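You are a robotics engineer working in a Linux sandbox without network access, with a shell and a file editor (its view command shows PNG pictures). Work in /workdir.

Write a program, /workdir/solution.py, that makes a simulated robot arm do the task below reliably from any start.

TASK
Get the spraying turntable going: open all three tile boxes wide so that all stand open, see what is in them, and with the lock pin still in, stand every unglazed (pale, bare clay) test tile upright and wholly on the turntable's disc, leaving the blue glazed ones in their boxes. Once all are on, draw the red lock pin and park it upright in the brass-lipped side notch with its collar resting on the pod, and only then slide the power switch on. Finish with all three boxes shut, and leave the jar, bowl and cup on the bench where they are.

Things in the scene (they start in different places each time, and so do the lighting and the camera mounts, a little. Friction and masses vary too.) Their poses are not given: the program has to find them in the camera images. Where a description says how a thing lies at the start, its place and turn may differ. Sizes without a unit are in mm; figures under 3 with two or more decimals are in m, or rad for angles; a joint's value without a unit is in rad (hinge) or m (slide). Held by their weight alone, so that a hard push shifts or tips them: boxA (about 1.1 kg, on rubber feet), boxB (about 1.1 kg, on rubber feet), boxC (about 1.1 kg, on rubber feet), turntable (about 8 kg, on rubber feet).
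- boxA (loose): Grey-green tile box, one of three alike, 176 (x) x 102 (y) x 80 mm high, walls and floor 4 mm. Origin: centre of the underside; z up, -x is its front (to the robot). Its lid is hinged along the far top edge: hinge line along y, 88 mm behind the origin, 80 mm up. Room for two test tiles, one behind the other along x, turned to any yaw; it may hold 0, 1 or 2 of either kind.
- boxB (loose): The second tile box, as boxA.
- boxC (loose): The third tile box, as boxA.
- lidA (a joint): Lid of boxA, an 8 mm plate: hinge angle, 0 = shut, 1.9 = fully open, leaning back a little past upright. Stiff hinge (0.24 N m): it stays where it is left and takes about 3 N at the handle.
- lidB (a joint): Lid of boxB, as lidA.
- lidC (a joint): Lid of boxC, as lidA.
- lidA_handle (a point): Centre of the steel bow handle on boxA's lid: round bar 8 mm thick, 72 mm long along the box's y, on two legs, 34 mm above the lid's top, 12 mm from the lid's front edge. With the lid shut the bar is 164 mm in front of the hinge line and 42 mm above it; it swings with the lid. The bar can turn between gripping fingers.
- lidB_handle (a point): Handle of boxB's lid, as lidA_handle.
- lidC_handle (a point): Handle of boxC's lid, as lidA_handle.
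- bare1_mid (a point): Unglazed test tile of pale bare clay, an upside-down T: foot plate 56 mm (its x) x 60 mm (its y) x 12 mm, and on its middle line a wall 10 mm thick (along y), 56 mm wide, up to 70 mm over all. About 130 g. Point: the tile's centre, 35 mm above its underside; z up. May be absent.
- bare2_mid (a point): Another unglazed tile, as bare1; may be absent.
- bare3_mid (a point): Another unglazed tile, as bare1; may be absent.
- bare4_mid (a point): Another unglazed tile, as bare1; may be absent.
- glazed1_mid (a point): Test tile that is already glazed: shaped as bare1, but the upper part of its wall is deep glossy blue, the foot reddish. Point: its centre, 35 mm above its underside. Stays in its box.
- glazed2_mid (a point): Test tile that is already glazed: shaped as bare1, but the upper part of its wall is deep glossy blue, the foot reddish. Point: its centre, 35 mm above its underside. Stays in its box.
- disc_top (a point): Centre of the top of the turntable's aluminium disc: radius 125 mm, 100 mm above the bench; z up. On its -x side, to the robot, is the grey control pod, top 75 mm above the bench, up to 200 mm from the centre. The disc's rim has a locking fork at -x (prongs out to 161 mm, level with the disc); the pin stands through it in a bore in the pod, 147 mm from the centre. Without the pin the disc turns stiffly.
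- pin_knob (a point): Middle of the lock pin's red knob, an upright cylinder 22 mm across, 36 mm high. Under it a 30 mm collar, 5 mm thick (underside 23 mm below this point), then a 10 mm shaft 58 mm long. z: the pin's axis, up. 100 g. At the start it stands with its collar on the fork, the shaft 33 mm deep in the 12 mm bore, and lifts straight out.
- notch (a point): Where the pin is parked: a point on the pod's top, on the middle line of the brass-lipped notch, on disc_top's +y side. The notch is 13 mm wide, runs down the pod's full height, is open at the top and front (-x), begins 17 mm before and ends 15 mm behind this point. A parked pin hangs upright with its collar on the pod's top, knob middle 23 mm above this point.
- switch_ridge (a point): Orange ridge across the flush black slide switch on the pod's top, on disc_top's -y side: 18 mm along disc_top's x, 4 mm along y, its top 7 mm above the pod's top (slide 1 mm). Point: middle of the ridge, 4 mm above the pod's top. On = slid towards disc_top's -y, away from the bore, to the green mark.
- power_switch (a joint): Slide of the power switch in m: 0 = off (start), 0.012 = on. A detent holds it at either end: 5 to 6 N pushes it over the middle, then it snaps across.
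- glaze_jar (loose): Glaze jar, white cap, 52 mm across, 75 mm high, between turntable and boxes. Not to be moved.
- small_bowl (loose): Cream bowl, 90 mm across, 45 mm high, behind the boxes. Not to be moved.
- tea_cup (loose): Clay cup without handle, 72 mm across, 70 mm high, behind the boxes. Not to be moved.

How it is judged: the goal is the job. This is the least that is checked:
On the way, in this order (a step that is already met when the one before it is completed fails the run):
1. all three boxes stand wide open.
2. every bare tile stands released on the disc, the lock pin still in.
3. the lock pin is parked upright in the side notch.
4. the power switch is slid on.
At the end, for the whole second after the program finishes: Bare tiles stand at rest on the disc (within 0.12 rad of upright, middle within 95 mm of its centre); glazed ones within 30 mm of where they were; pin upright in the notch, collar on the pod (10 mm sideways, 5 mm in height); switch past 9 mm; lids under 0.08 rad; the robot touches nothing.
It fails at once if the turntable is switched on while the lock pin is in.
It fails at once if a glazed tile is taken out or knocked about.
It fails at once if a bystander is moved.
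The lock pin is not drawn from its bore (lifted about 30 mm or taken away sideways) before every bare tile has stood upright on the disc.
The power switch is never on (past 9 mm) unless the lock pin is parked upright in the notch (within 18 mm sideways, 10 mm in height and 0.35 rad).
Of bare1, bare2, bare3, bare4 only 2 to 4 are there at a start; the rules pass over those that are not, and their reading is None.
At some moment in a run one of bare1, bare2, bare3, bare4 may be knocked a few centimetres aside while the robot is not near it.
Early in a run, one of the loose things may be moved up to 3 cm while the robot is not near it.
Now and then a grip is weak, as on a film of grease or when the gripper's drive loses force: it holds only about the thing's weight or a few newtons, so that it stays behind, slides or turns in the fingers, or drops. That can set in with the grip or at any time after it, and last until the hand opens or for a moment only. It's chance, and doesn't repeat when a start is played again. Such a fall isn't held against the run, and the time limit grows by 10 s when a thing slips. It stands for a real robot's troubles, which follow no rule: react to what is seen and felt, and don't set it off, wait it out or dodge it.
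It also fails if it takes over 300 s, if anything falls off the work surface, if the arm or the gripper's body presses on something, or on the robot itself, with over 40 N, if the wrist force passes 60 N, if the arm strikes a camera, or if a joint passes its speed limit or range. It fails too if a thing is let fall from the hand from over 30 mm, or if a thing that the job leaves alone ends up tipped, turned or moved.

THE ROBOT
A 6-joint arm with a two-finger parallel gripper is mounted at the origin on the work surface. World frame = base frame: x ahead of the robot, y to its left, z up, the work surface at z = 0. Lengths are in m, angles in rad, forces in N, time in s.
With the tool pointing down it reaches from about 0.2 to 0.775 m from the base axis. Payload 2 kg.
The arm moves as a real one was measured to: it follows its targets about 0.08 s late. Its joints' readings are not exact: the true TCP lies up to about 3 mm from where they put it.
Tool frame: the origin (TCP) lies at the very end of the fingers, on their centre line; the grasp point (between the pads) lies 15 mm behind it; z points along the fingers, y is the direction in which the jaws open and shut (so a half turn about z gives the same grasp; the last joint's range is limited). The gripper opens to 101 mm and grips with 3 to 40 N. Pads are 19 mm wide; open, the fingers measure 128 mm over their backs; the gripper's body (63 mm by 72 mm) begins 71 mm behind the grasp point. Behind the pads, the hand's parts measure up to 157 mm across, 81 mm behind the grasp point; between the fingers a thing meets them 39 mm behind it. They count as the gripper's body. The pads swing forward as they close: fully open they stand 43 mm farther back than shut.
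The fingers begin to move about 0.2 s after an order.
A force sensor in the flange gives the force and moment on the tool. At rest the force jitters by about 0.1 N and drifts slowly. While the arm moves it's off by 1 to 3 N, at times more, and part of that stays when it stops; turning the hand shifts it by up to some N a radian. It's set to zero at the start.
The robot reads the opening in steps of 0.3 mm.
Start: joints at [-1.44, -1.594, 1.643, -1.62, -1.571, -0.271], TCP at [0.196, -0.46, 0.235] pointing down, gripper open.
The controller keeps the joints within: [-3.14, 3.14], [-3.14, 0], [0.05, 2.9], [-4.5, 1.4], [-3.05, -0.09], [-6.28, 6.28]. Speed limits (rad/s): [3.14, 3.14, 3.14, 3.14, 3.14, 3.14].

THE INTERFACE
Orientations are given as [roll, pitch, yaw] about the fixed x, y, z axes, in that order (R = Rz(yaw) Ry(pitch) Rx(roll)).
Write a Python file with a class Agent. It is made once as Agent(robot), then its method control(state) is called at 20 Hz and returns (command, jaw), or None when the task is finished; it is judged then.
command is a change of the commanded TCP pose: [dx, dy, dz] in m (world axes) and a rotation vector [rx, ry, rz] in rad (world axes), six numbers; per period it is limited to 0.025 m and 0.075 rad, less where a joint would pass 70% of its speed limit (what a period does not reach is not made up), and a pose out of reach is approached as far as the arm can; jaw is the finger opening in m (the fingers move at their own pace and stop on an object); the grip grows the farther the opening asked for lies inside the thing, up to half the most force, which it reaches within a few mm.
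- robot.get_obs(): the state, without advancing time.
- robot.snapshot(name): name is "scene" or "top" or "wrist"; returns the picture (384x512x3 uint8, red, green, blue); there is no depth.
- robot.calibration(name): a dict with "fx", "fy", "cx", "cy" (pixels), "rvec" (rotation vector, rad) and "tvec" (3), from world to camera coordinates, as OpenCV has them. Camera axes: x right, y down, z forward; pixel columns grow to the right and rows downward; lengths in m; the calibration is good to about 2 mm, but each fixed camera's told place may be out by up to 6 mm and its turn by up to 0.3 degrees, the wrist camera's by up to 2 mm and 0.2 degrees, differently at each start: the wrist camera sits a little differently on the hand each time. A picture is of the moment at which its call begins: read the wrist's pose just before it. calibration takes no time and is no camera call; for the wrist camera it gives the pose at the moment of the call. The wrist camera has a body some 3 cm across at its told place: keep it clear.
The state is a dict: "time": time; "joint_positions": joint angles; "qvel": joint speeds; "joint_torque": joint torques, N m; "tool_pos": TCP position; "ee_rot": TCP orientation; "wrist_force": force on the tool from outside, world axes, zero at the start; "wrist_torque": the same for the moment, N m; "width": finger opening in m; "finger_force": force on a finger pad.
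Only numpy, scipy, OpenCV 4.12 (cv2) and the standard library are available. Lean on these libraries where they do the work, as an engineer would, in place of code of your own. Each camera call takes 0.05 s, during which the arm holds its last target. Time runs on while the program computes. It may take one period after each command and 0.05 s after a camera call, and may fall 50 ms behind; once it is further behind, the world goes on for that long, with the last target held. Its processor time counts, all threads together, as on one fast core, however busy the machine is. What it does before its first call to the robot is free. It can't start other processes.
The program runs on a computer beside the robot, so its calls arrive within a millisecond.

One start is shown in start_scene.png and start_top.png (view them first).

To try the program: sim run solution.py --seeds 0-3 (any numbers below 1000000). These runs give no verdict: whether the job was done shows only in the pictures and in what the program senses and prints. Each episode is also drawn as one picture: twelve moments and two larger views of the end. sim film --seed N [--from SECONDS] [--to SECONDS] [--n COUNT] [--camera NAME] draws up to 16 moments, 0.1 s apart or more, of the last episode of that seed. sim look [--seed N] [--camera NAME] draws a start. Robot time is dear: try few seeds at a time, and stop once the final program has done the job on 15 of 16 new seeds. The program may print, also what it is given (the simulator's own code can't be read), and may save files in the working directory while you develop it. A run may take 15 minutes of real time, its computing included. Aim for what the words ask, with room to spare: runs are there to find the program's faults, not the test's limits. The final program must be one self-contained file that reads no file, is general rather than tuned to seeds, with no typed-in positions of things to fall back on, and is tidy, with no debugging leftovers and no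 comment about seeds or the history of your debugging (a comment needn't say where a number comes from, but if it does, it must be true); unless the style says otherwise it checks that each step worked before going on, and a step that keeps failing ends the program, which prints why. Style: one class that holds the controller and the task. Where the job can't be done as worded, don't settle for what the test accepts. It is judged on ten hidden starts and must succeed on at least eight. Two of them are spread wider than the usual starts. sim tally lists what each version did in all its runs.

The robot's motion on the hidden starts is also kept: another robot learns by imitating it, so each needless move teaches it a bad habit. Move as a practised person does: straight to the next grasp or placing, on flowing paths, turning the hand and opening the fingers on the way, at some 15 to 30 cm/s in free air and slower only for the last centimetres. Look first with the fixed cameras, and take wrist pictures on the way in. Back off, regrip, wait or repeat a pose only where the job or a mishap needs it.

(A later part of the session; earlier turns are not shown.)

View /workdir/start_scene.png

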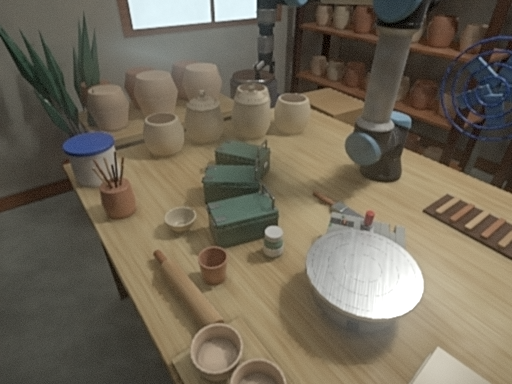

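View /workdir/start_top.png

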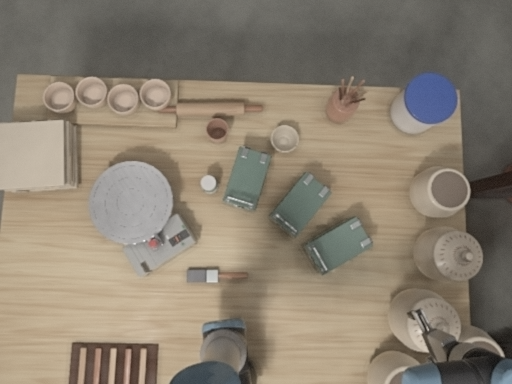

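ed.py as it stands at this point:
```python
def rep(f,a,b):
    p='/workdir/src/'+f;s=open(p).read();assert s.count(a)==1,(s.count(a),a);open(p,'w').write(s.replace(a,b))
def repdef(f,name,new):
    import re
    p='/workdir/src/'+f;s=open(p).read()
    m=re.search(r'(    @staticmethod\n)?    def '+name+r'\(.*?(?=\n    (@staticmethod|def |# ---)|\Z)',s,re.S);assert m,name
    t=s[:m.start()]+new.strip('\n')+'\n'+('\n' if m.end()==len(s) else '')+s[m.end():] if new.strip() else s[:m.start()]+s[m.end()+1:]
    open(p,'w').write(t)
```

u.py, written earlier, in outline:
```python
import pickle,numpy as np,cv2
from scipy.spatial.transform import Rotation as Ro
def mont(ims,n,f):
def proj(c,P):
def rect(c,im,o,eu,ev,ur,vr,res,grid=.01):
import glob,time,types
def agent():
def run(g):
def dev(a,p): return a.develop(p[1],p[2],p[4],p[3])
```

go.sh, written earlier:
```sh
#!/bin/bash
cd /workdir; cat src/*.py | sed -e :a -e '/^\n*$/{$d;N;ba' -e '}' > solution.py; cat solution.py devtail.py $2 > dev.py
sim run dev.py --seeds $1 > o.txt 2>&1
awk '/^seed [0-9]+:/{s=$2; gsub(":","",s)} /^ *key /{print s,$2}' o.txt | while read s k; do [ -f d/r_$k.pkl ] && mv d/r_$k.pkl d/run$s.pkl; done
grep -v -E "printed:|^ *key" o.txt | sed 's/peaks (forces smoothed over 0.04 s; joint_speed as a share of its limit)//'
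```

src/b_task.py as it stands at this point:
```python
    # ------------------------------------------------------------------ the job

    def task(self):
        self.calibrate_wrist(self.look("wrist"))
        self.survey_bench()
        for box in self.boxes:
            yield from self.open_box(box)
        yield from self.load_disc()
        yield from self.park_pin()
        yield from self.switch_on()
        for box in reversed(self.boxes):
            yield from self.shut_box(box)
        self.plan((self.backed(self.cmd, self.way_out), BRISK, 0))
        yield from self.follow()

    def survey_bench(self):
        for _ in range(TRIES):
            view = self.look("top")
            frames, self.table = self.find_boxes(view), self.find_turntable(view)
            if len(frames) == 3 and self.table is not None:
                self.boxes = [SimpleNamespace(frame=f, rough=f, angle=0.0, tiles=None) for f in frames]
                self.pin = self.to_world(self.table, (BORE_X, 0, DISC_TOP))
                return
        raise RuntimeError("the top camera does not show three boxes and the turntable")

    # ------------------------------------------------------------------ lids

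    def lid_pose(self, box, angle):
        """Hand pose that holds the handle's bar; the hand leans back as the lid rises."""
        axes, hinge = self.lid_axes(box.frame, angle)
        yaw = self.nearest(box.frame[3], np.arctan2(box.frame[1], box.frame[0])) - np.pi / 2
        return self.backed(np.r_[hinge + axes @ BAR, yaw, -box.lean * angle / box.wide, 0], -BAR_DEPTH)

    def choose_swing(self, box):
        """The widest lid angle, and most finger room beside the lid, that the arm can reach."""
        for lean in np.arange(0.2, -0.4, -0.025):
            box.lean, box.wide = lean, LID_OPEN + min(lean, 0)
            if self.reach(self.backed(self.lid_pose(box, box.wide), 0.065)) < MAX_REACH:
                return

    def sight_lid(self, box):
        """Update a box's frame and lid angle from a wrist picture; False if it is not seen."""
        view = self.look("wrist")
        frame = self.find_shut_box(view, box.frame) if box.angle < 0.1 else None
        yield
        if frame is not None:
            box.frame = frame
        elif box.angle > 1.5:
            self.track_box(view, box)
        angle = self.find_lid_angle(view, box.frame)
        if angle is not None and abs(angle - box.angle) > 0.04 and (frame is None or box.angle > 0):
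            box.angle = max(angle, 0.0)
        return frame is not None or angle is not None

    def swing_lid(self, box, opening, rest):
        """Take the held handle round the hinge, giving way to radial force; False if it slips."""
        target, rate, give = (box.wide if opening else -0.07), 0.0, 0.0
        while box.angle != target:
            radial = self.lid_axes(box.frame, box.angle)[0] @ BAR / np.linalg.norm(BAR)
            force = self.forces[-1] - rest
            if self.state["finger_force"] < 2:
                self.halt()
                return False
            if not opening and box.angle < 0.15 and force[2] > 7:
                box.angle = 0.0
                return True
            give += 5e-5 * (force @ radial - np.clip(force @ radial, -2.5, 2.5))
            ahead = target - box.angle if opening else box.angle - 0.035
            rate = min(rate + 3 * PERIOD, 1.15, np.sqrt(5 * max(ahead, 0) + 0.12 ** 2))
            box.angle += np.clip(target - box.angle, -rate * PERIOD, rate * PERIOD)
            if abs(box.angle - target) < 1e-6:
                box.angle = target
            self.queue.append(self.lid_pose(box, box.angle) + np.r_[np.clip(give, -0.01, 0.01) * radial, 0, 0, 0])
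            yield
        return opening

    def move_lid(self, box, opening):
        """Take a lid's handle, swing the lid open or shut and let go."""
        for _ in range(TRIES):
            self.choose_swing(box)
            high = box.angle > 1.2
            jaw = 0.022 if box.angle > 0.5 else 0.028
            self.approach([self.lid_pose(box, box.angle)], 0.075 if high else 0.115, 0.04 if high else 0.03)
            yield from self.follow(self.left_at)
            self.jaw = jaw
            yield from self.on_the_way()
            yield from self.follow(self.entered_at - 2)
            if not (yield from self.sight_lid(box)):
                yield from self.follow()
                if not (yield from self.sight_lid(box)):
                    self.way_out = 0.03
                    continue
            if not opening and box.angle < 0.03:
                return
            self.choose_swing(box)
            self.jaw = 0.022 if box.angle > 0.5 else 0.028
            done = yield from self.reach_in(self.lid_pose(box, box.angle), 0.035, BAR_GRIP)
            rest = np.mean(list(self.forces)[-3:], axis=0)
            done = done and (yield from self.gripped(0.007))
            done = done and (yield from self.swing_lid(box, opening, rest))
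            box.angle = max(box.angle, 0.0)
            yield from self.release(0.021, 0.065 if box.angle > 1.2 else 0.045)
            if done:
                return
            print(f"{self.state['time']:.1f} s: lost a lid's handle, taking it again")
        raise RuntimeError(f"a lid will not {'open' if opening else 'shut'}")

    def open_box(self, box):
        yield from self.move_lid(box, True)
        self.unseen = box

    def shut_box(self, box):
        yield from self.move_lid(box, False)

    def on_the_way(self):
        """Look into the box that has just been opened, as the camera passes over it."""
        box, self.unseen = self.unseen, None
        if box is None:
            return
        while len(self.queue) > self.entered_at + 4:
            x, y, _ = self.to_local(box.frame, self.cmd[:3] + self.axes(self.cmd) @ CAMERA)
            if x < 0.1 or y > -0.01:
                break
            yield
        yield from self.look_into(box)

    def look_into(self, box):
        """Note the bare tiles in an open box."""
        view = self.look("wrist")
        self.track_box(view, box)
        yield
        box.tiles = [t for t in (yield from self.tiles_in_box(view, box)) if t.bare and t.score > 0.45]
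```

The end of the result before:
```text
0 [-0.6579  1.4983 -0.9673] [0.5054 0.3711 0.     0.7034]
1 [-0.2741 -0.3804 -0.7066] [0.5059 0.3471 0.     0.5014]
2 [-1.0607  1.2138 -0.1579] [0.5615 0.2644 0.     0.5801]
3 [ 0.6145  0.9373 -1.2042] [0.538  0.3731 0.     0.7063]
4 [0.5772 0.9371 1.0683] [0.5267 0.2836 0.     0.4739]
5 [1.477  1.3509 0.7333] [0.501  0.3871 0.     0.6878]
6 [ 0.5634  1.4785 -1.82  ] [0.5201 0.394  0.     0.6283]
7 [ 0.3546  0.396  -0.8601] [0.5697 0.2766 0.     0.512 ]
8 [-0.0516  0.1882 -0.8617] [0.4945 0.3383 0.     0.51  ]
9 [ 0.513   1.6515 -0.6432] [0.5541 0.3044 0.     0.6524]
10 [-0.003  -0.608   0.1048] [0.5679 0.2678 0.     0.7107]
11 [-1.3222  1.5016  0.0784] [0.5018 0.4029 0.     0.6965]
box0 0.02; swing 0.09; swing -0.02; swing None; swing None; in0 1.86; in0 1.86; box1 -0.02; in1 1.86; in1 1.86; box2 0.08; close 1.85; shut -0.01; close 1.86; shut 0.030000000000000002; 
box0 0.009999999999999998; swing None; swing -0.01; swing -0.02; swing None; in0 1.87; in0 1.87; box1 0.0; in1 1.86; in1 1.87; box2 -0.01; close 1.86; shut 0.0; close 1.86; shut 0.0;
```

```bash
cd /workdir; python3 - <<'E'
from ed import *
rep('b_task.py','''            if not opening and box.angle < 0.03:
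                return
''','')
E
time ./go.sh 2
```

```text
seed 2: ran (41.35 s)
  : {'wrist_N': 49.21, 'joint_speed': 0.6}
    pod [ 0.5553  0.2626 -0.0013  0.5817] pin [-145.0655    1.1216  100.    ] notch [-182.9224   66.9805   74.9989] ridge [-0.1661 -0.0556  0.081 ]
    pod None pin [-180.5161   69.2571   75.    ] notch None ridge [-0.1652 -0.0556  0.081 ]
    pod None pin [-180.5161   69.2571   75.    ] notch None ridge [-0.1649 -0.0556  0.081 ]
    pod None pin [-180.5161   69.2571   75.    ] notch None ridge [-0.1648 -0.0556  0.081 ]
    pod [0.5561 0.2638 0.0007 0.5827] pin [-180.5161   69.2571   75.    ] notch None ridge [-0.1646 -0.0556  0.081 ]
    Giving up at 40.0 s: the switch will not slide on
seed 2 drawn, picture: /workdir/pics/film_29_2.png
1 run

real	1m3.344s
user	0m0.030s
sys	0m0.036s
```

```bash
cd /workdir; cat > lg.py <<'E'
from u import *
import sys
log,pics,ev=pickle.load(open(f'd/run{sys.argv[1]}.pkl','rb'))
t0,t1=float(sys.argv[2]),float(sys.argv[3]);n=int(sys.argv[4]) if len(sys.argv)>4 else 1
for l in [l for l in log if t0<=l['time']<=t1][::n]: print(round(l['time'],2),(l['cmd'][:3]*1000).round(1),l['cmd'][3:].round(2),((l['tool_pos']-l['cmd'][:3])*1000).round(1),l['wrist_force'].round(1),round(l['jaw']*1000),round(l['width']*1000,1),round(l['finger_force'],1),l['stack'].split('/')[-2:])
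E
cat > pl.py <<'E'
from u import *
import sys
log,pics,ev=pickle.load(open(f'd/run{sys.argv[1]}.pkl','rb'))
t=np.array([l['time'] for l in log]);P=np.array([l['tool_pos'] for l in log]);F=np.array([l['wrist_force'] for l in log])
v=np.r_[0,np.linalg.norm(np.diff(P,axis=0),axis=1)/np.diff(t)]
W=1900;im=np.full((760,W,3),255,'u1');X=t/t[-1]*(W-20)+10
def pl(y,y0,s,c): cv2.polylines(im,[np.c_[X,y0-y*s].astype('i4')],False,c,1,cv2.LINE_AA)
for y0 in(180,380,620): cv2.line(im,(0,y0),(W,y0),(200,)*3)
for k in range(0,int(t[-1]),5): x=int(k/t[-1]*(W-20)+10);cv2.line(im,(x,0),(x,760),(220,)*3);cv2.putText(im,str(k),(x,12),0,.4,(0,0,0))
pl(v,180,500,(0,0,0));pl(P[:,2],380,600,(255,0,0));pl(np.array([l['width'] for l in log]),380,1500,(0,150,0))
for k,c in enumerate(((0,0,255),(0,160,0),(255,0,0))): pl(F[:,k],620,5,c)
pl(np.array([l['finger_force'] for l in log]),750,4,(0,0,0))
for p in pics: x=int(p[4]['time']/t[-1]*(W-20)+10);cv2.line(im,(x,182),(x,195),(0,0,255))
cv2.imwrite('m.png',im);print('cpu max',np.sort([l['cpu'] for l in log])[-8:])
for e in ev: print(round(e[0],2),e[1],e[2],[(x[0].round(3),round(float(x[1]),2)) for x in e[3]] if e[1]=='tiles' else e[3])
E
python3 pl.py 2; python3 lg.py 2 31 35
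```

View /workdir/m.png

View /workdir/pics/film_29_2.png

```text
cpu max [0.0307 0.0317 0.0341 0.0466 0.0488 0.0526 0.0544 0.0988]
1.6 angle 2 -0.02
5.9 tiles 3 [(array([ 0.398, -0.253,  0.001, -0.078]), 0.97), (array([ 0.452, -0.325,  0.001, -1.05 ]), 0.13)]
6.6 angle 4 -0.01
10.8 tiles 5 [(array([ 0.579, -0.211,  0.002, -0.329]), 0.96), (array([ 0.521, -0.14 ,  0.002,  0.968]), 0.24)]
11.65 angle 6 0.0
15.75 tiles 7 [(array([ 0.564, -0.007,  0.001,  2.333]), 1.08), (array([ 0.643, -0.038,  0.001,  2.134]), 0.94)]
16.9 tiles 8 [(array([ 0.58 , -0.213,  0.002, -0.279]), 1.09), (array([ 0.499, -0.157,  0.002,  0.818]), 0.16)]
24.75 tiles 10 [(array([ 0.4  , -0.256,  0.001, -0.078]), 0.93), (array([ 0.46 , -0.326,  0.001,  0.52 ]), 0.22)]
25.9 tiles 11 [(array([0.567, 0.313, 0.1  , 0.698]), 0.74)]
31.0 [430.5 182.5 176.1] [-2.56  0.    0.  ] [ 4.2  1.5 21.8] [-2.2 -1.3  1.3] 42 42.0 0.0 ['reach_in', 'feel']
31.05 [431.5 183.  167.1] [-2.56  0.    0.  ] [ 0.6  0.1 22.4] [-1.4 -1.4  0.3] 42 42.0 0.0 ['reach_in', 'feel']
31.1 [432.5 183.4 158.6] [-2.56  0.    0.  ] [-1.4 -0.7 22.2] [-2.5 -1.9  0.1] 42 42.0 0.0 ['reach_in', 'feel']
31.15 [433.  183.7 150.7] [-2.56  0.    0.  ] [-1.7 -0.8 21.1] [-1.6 -1.1  0.1] 42 42.0 0.0 ['reach_in', 'feel']
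31.2 [433.3 183.8 143.4] [-2.56  0.    0.  ] [-1.3 -0.6 19.6] [-0.5 -1.7 -0.1] 42 42.0 0.0 ['reach_in', 'feel']
31.25 [433.4 183.8 136.8] [-2.56  0.    0.  ] [-0.7 -0.3 18. ] [-1.4 -1.6 -0.1] 42 42.0 0.0 ['reach_in', 'feel']
31.3 [433.4 183.8 130.5] [-2.56  0.    0.  ] [-0.3 -0.1 16.7] [-0.8 -1.6  0. ] 42 42.0 0.0 ['reach_in', 'feel']
31.35 [433.4 183.8 124.7] [-2.56  0.    0.  ] [-0.1 -0.  15.6] [-1.9 -2.   0.3] 42 42.0 0.0 ['reach_in', 'feel']
31.4 [433.4 183.8 119.8] [-2.56  0.    0.  ] [-0.  -0.  13.9] [-1.8 -0.6  0.3] 42 42.0 0.0 ['reach_in', 'feel']
31.45 [433.4 183.8 115.7] [-2.56  0.    0.  ] [-0. -0. 12.] [-1.1 -1.2 -0.1] 42 42.0 0.0 ['reach_in', 'feel']
31.5 [433.4 183.8 112.7] [-2.56  0.    0.  ] [-0.1 -0.   9.7] [-1.9 -1.3 -0.3] 42 42.0 0.0 ['reach_in', 'feel']
31.55 [433.4 183.8 111.7] [-2.56  0.    0.  ] [-0.1 -0.   6.2] [-2.3 -1.3 -1. ] 10 42.0 0.0 ['park_pin', 'gripped']
31.6 [433.4 183.8 111.7] [-2.56  0.    0.  ] [-0.2 -0.   2.8] [-1.6 -1.4 -0.6] 10 42.0 0.0 ['park_pin', 'gripped']
31.65 [433.4 183.8 111.7] [-2.56  0.    0.  ] [-0.2 -0.   0.8] [-1.3 -1.1  0.4] 10 42.0 0.0 ['park_pin', 'gripped']
31.7 [433.4 183.8 111.7] [-2.56  0.    0.  ] [-0.2 -0.   0.1] [-1.9 -0.9  0.6] 10 42.0 0.0 ['park_pin', 'gripped']
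31.75 [433.4 183.8 111.7] [-2.56  0.    0.  ] [-0.1 -0.  -0.1] [-1.5 -1.3  0.6] 10 42.0 0.0 ['park_pin', 'gripped']
31.8 [433.4 183.8 111.7] [-2.56  0.    0.  ] [-0. -0. -0.] [-1.6 -0.9  0.4] 10 36.9 0.0 ['park_pin', 'gripped']
31.85 [433.4 183.8 111.7] [-2.56  0.    0.  ] [-0.  0. -0.] [-1.6 -0.6  0.4] 10 30.7 0.0 ['park_pin', 'gripped']
31.9 [433.4 183.8 111.7] [-2.56  0.    0.  ] [-0. -0. -0.] [-1.7 -0.9  0.5] 10 24.4 0.0 ['park_pin', 'gripped']
31.95 [433.4 183.8 111.7] [-2.56  0.    0.  ] [0.1 0.  0.1] [-2.3 -0.8  2.2] 10 21.3 17.6 ['park_pin', 'gripped']
32.0 [433.4 183.8 112.7] [-2.56  0.    0.  ] [ 0.1  0.  -0.9] [-2.3 -1.   2.6] 10 21.3 17.6 ['park_pin', 'hang_pin']
32.05 [433.4 183.8 115.7] [-2.56  0.    0.  ] [ 0.1  0.  -3.8] [-1.7 -0.8  0. ] 10 21.3 17.5 ['park_pin', 'hang_pin']
32.1 [433.4 183.8 120.7] [-2.56  0.    0.  ] [-0.1 -0.  -8.3] [-2.1 -1.1 -1.9] 10 21.3 17.6 ['park_pin', 'hang_pin']
32.15 [433.4 183.8 127. ] [-2.56  0.    0.  ] [ -0.3  -0.  -12.5] [-1.7 -0.8 -2. ] 10 21.3 17.6 ['park_pin', 'hang_pin']
32.2 [433.4 183.8 133.3] [-2.56  0.    0.  ] [ -0.3  -0.  -15. ] [-2.1 -0.4 -2.4] 10 21.3 17.6 ['park_pin', 'hang_pin']
32.25 [433.4 183.8 140.3] [-2.56  0.    0.  ] [ -0.2  -0.  -16.5] [-1.9 -0.8 -2. ] 10 21.3 17.6 ['park_pin', 'hang_pin']
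32.3 [433.4 183.8 148.3] [-2.56  0.    0.  ] [ -0.1  -0.  -18.3] [-1.3 -0.5 -1.7] 10 21.3 17.6 ['park_pin', 'hang_pin']
32.35 [433.4 183.8 157.2] [-2.56  0.    0.  ] [ -0.1  -0.  -20.4] [-1.3  0.2 -1.1] 10 21.3 17.6 ['park_pin', 'hang_pin']
32.4 [433.4 183.8 166.2] [-2.56  0.    0.  ] [ -0.1  -0.  -21.9] [-2.  -0.9 -2.3] 10 21.3 17.6 ['park_pin', 'hang_pin']
32.45 [432.9 184.1 174.6] [-2.56  0.    0.  ] [  0.4  -0.3 -21.9] [-2.1 -0.3 -1.8] 10 21.3 17.6 ['park_pin', 'hang_pin']
32.5 [430.5 185.3 180.5] [-2.56  0.    0.  ] [  2.9  -1.5 -19. ] [-1.9 -1.4 -1.1] 10 21.3 17.6 ['park_pin', 'hang_pin']
32.55 [426.3 187.5 184. ] [-2.56  0.    0.  ] [  6.8  -3.4 -14. ] [-1.7 -1.  -0.1] 10 21.3 17.6 ['park_pin', 'hang_pin']
32.6 [419.9 190.7 185.2] [-2.56  0.    0.  ] [11.6 -5.8 -8.2] [-0.6 -2.1 -0.4] 10 21.3 17.6 ['park_pin', 'hang_pin']
32.65 [412.  194.7 184.5] [-2.56  0.    0.  ] [16.2 -8.1 -2.8] [-0.9 -1.8 -0.9] 10 21.3 17.6 ['park_pin', 'hang_pin']
32.7 [404.  198.7 183.7] [-2.56  0.    0.  ] [18.9 -9.5  0.4] [-1.3 -1.6 -0.4] 10 21.3 17.6 ['park_pin', 'hang_pin']
32.75 [396.  202.8 182.8] [-2.56  0.    0.  ] [ 19.9 -10.    1.7] [-1.1 -1.6 -0.1] 10 21.3 17.6 ['park_pin', 'hang_pin']
32.8 [388.  206.8 182. ] [-2.56  0.    0.  ] [ 20.1 -10.1   1.9] [-1.4 -1.5 -0.9] 10 21.3 17.6 ['park_pin', 'hang_pin']
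32.85 [380.  210.9 181.2] [-2.56  0.    0.  ] [ 20.1 -10.1   2. ] [-2.1 -0.5 -0.5] 10 21.3 17.6 ['park_pin', 'hang_pin']
32.9 [373.  214.4 179.3] [-2.56  0.    0.  ] [19.  -9.6  3.1] [-2.5 -1.5 -2.1] 10 21.3 17.6 ['park_pin', 'hang_pin']
32.95 [368.5 216.7 175.4] [-2.56  0.    0.  ] [15.6 -7.9  6.1] [-2.7 -0.5 -0.9] 10 21.3 17.6 ['park_pin', 'hang_pin']
33.0 [366.2 217.9 170.3] [-2.56  0.    0.  ] [10.8 -5.3  9.7] [-1.9 -0.5  0. ] 10 21.3 17.6 ['park_pin', 'hang_pin']
33.05 [365.4 218.3 165.6] [-2.56  0.    0.  ] [ 6.  -2.9 11.4] [-2.9 -0.5 -0. ] 10 21.3 17.6 ['hang_pin', 'feel']
33.1 [365.4 218.3 161.6] [-2.56  0.    0.  ] [ 2.5 -1.1 11.2] [-3.4 -0.1 -1.4] 10 21.3 17.6 ['hang_pin', 'feel']
33.15 [365.4 218.3 157.6] [-2.56  0.    0.  ] [ 0.7 -0.3 10.6] [-2.5 -1.4 -0.5] 10 21.3 17.6 ['hang_pin', 'feel']
33.2 [365.4 218.3 153.9] [-2.56  0.    0.  ] [ 0.1 -0.   9.8] [-1.5 -1.4 -1.3] 10 21.3 17.6 ['hang_pin', 'feel']
33.25 [365.4 218.3 151.2] [-2.56  0.    0.  ] [-0.1  0.   8.4] [-1.9 -2.  -1.1] 10 21.3 17.6 ['hang_pin', 'feel']
33.3 [365.4 218.3 149.3] [-2.56  0.    0.  ] [-0.1  0.   6.5] [-1.5 -0.9 -1.4] 10 21.3 17.6 ['hang_pin', 'feel']
33.35 [365.4 218.3 147.7] [-2.56  0.    0.  ] [-0.2 -0.   4.9] [-1.3 -0.7 -1. ] 10 21.3 17.6 ['hang_pin', 'feel']
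33.4 [365.4 218.3 146.2] [-2.56  0.    0.  ] [-0.2 -0.   4.1] [-2.  -0.9 -1.2] 10 21.3 17.6 ['hang_pin', 'feel']
33.45 [365.4 218.3 144.7] [-2.56  0.    0.  ] [-0.1 -0.   3.7] [-1.7 -1.1 -0.7] 10 21.3 17.6 ['hang_pin', 'feel']
33.5 [365.4 218.3 143.1] [-2.56  0.    0.  ] [-0.1 -0.   3.8] [-2.1 -0.8 -0.2] 10 21.3 17.6 ['hang_pin', 'feel']
33.55 [365.4 218.3 140.3] [-2.56  0.    0.  ] [-0.1 -0.   5.1] [-2.3 -0.7 -0.1] 10 21.3 17.6 ['hang_pin', 'feel']
33.6 [365.4 218.3 135.4] [-2.56  0.    0.  ] [-0.  -0.   8.4] [-1.8 -0.7  0.3] 10 21.3 17.6 ['hang_pin', 'feel']
33.65 [365.4 218.3 129.1] [-2.56  0.    0.  ] [ 0.1  0.  12.2] [-1.9 -1.2  0.2] 10 21.3 17.6 ['hang_pin', 'feel']
33.7 [365.4 218.3 122.8] [-2.56  0.    0.  ] [ 0.2  0.  14.6] [-2.6 -1.   0.5] 10 21.3 17.6 ['hang_pin', 'feel']
33.75 [365.4 218.3 116.5] [-2.56  0.    0.  ] [ 0.2  0.  15.5] [-1.5 -1.2 -0.6] 10 21.3 17.6 ['hang_pin', 'feel']
33.8 [365.4 218.3 110.2] [-2.56  0.    0.  ] [ 0.1  0.  15.7] [-1.9 -0.9 -0.2] 10 21.3 17.6 ['hang_pin', 'feel']
33.85 [365.4 218.3 103.9] [-2.56  0.    0.  ] [ 0.   0.  15.7] [-3.2 -1.1 -0.7] 10 21.3 17.6 ['hang_pin', 'feel']
33.9 [365.4 218.3  97.7] [-2.56  0.    0.  ] [-0.   0.  15.6] [-2.5 -1.2 -0.7] 10 21.3 17.6 ['hang_pin', 'feel']
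33.95 [365.4 218.3  93. ] [-2.56  0.    0.  ] [-0.   0.  14.1] [-1.5 -2.2 -0.5] 10 21.3 17.6 ['hang_pin', 'feel']
34.0 [365.4 218.3  90.2] [-2.56  0.    0.  ] [-0.1 -0.  10.7] [-2.2 -1.1 -1. ] 10 21.3 17.6 ['hang_pin', 'feel']
34.05 [365.4 218.3  88.7] [-2.56  0.    0.  ] [-0.2 -0.   6.9] [-1.4 -0.6 -0.8] 10 21.3 17.6 ['hang_pin', 'feel']
34.1 [365.4 218.3  87.7] [-2.56  0.    0.  ] [-0.3 -0.1  4.1] [-1.4 -0.2 -1.2] 10 21.3 17.6 ['hang_pin', 'feel']
34.15 [365.4 218.3  86.7] [-2.56  0.    0.  ] [-0.3 -0.1  2.8] [-2.1 -0.9 -0.7] 10 21.3 17.6 ['hang_pin', 'feel']
34.2 [365.4 218.3  85.7] [-2.56  0.    0.  ] [-0.1 -0.   2.5] [-1.7 -1.  -0.8] 10 21.3 17.6 ['hang_pin', 'feel']
34.25 [365.4 218.3  87.4] [-2.56  0.    0.  ] [0. 0. 0.] [-9.  -2.8 22.1] 10 21.3 20.0 ['hang_pin', 'feel']
34.3 [365.4 218.3  87.4] [-2.56  0.    0.  ] [ 0.2  0.1 -0.2] [-12.1  -3.2  27.9] 34 21.3 20.7 ['park_pin', 'release']
34.35 [365.4 218.3  87.4] [-2.56  0.    0.  ] [0.1 0.1 0.1] [-7.8 -2.5 11.5] 34 21.3 19.0 ['park_pin', 'release']
34.4 [365.4 218.3  87.4] [-2.56  0.    0.  ] [-0.   0.   0.2] [-5.5 -1.8  7. ] 34 21.3 18.5 ['park_pin', 'release']
34.45 [365.4 218.3  87.4] [-2.56  0.    0.  ] [-0.   0.   0.2] [-5.2 -1.8  6.8] 34 21.3 18.5 ['park_pin', 'release']
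34.5 [365.4 218.3  87.4] [-2.56  0.    0.  ] [0.  0.  0.2] [-5.1 -1.9  7.1] 34 21.3 18.5 ['park_pin', 'release']
34.55 [365.4 218.3  88.4] [-2.56  0.    0.  ] [ 0.   0.  -0.9] [-1.7 -0.7  0.1] 34 26.1 0.0 ['switch_on', 'follow']
34.6 [365.4 218.3  91.4] [-2.56  0.    0.  ] [-0.1 -0.  -3.9] [-1.8 -0.8 -0.2] 34 32.7 0.0 ['switch_on', 'follow']
34.65 [365.4 218.3  96.4] [-2.56  0.    0.  ] [-0.1 -0.  -8.3] [-1.8 -0.9 -0.9] 34 34.1 0.0 ['switch_on', 'follow']
34.7 [365.4 218.3 103.4] [-2.56  0.    0.  ] [ -0.2  -0.  -13.2] [-1.8 -0.9 -2.1] 0 34.1 0.0 ['switch_on', 'follow']
34.75 [365.3 217.4 112.3] [-2.56  0.    0.  ] [ -0.1   0.9 -18.1] [-2.  -1.  -1.4] 0 34.1 0.0 ['switch_on', 'follow']
34.8 [364.7 214.2 121.7] [-2.56  0.    0.  ] [  0.4   3.9 -21.6] [-0.6 -1.3 -1. ] 0 34.1 0.0 ['switch_on', 'follow']
34.85 [363.9 209.  128.8] [-2.56  0.    0.  ] [  1.3   8.5 -20.8] [-1.7 -0.6 -0.4] 0 34.1 0.0 ['switch_on', 'follow']
34.9 [362.6 201.6 133.8] [-2.56  0.    0.  ] [  2.3  13.7 -17. ] [-2.5  0.2 -0.3] 0 34.1 0.0 ['switch_on', 'follow']
34.95 [360.9 191.6 136.6] [-2.56  0.    0.  ] [  3.5  19.6 -11.8] [-1.5  0.8  0.5] 0 29.0 0.0 ['switch_on', 'follow']
35.0 [359.1 180.4 137.2] [-2.56  0.    0.  ] [ 4.4 24.4 -6.3] [-2.5  0.8  0.9] 0 22.7 0.0 ['switch_on', 'follow']
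```

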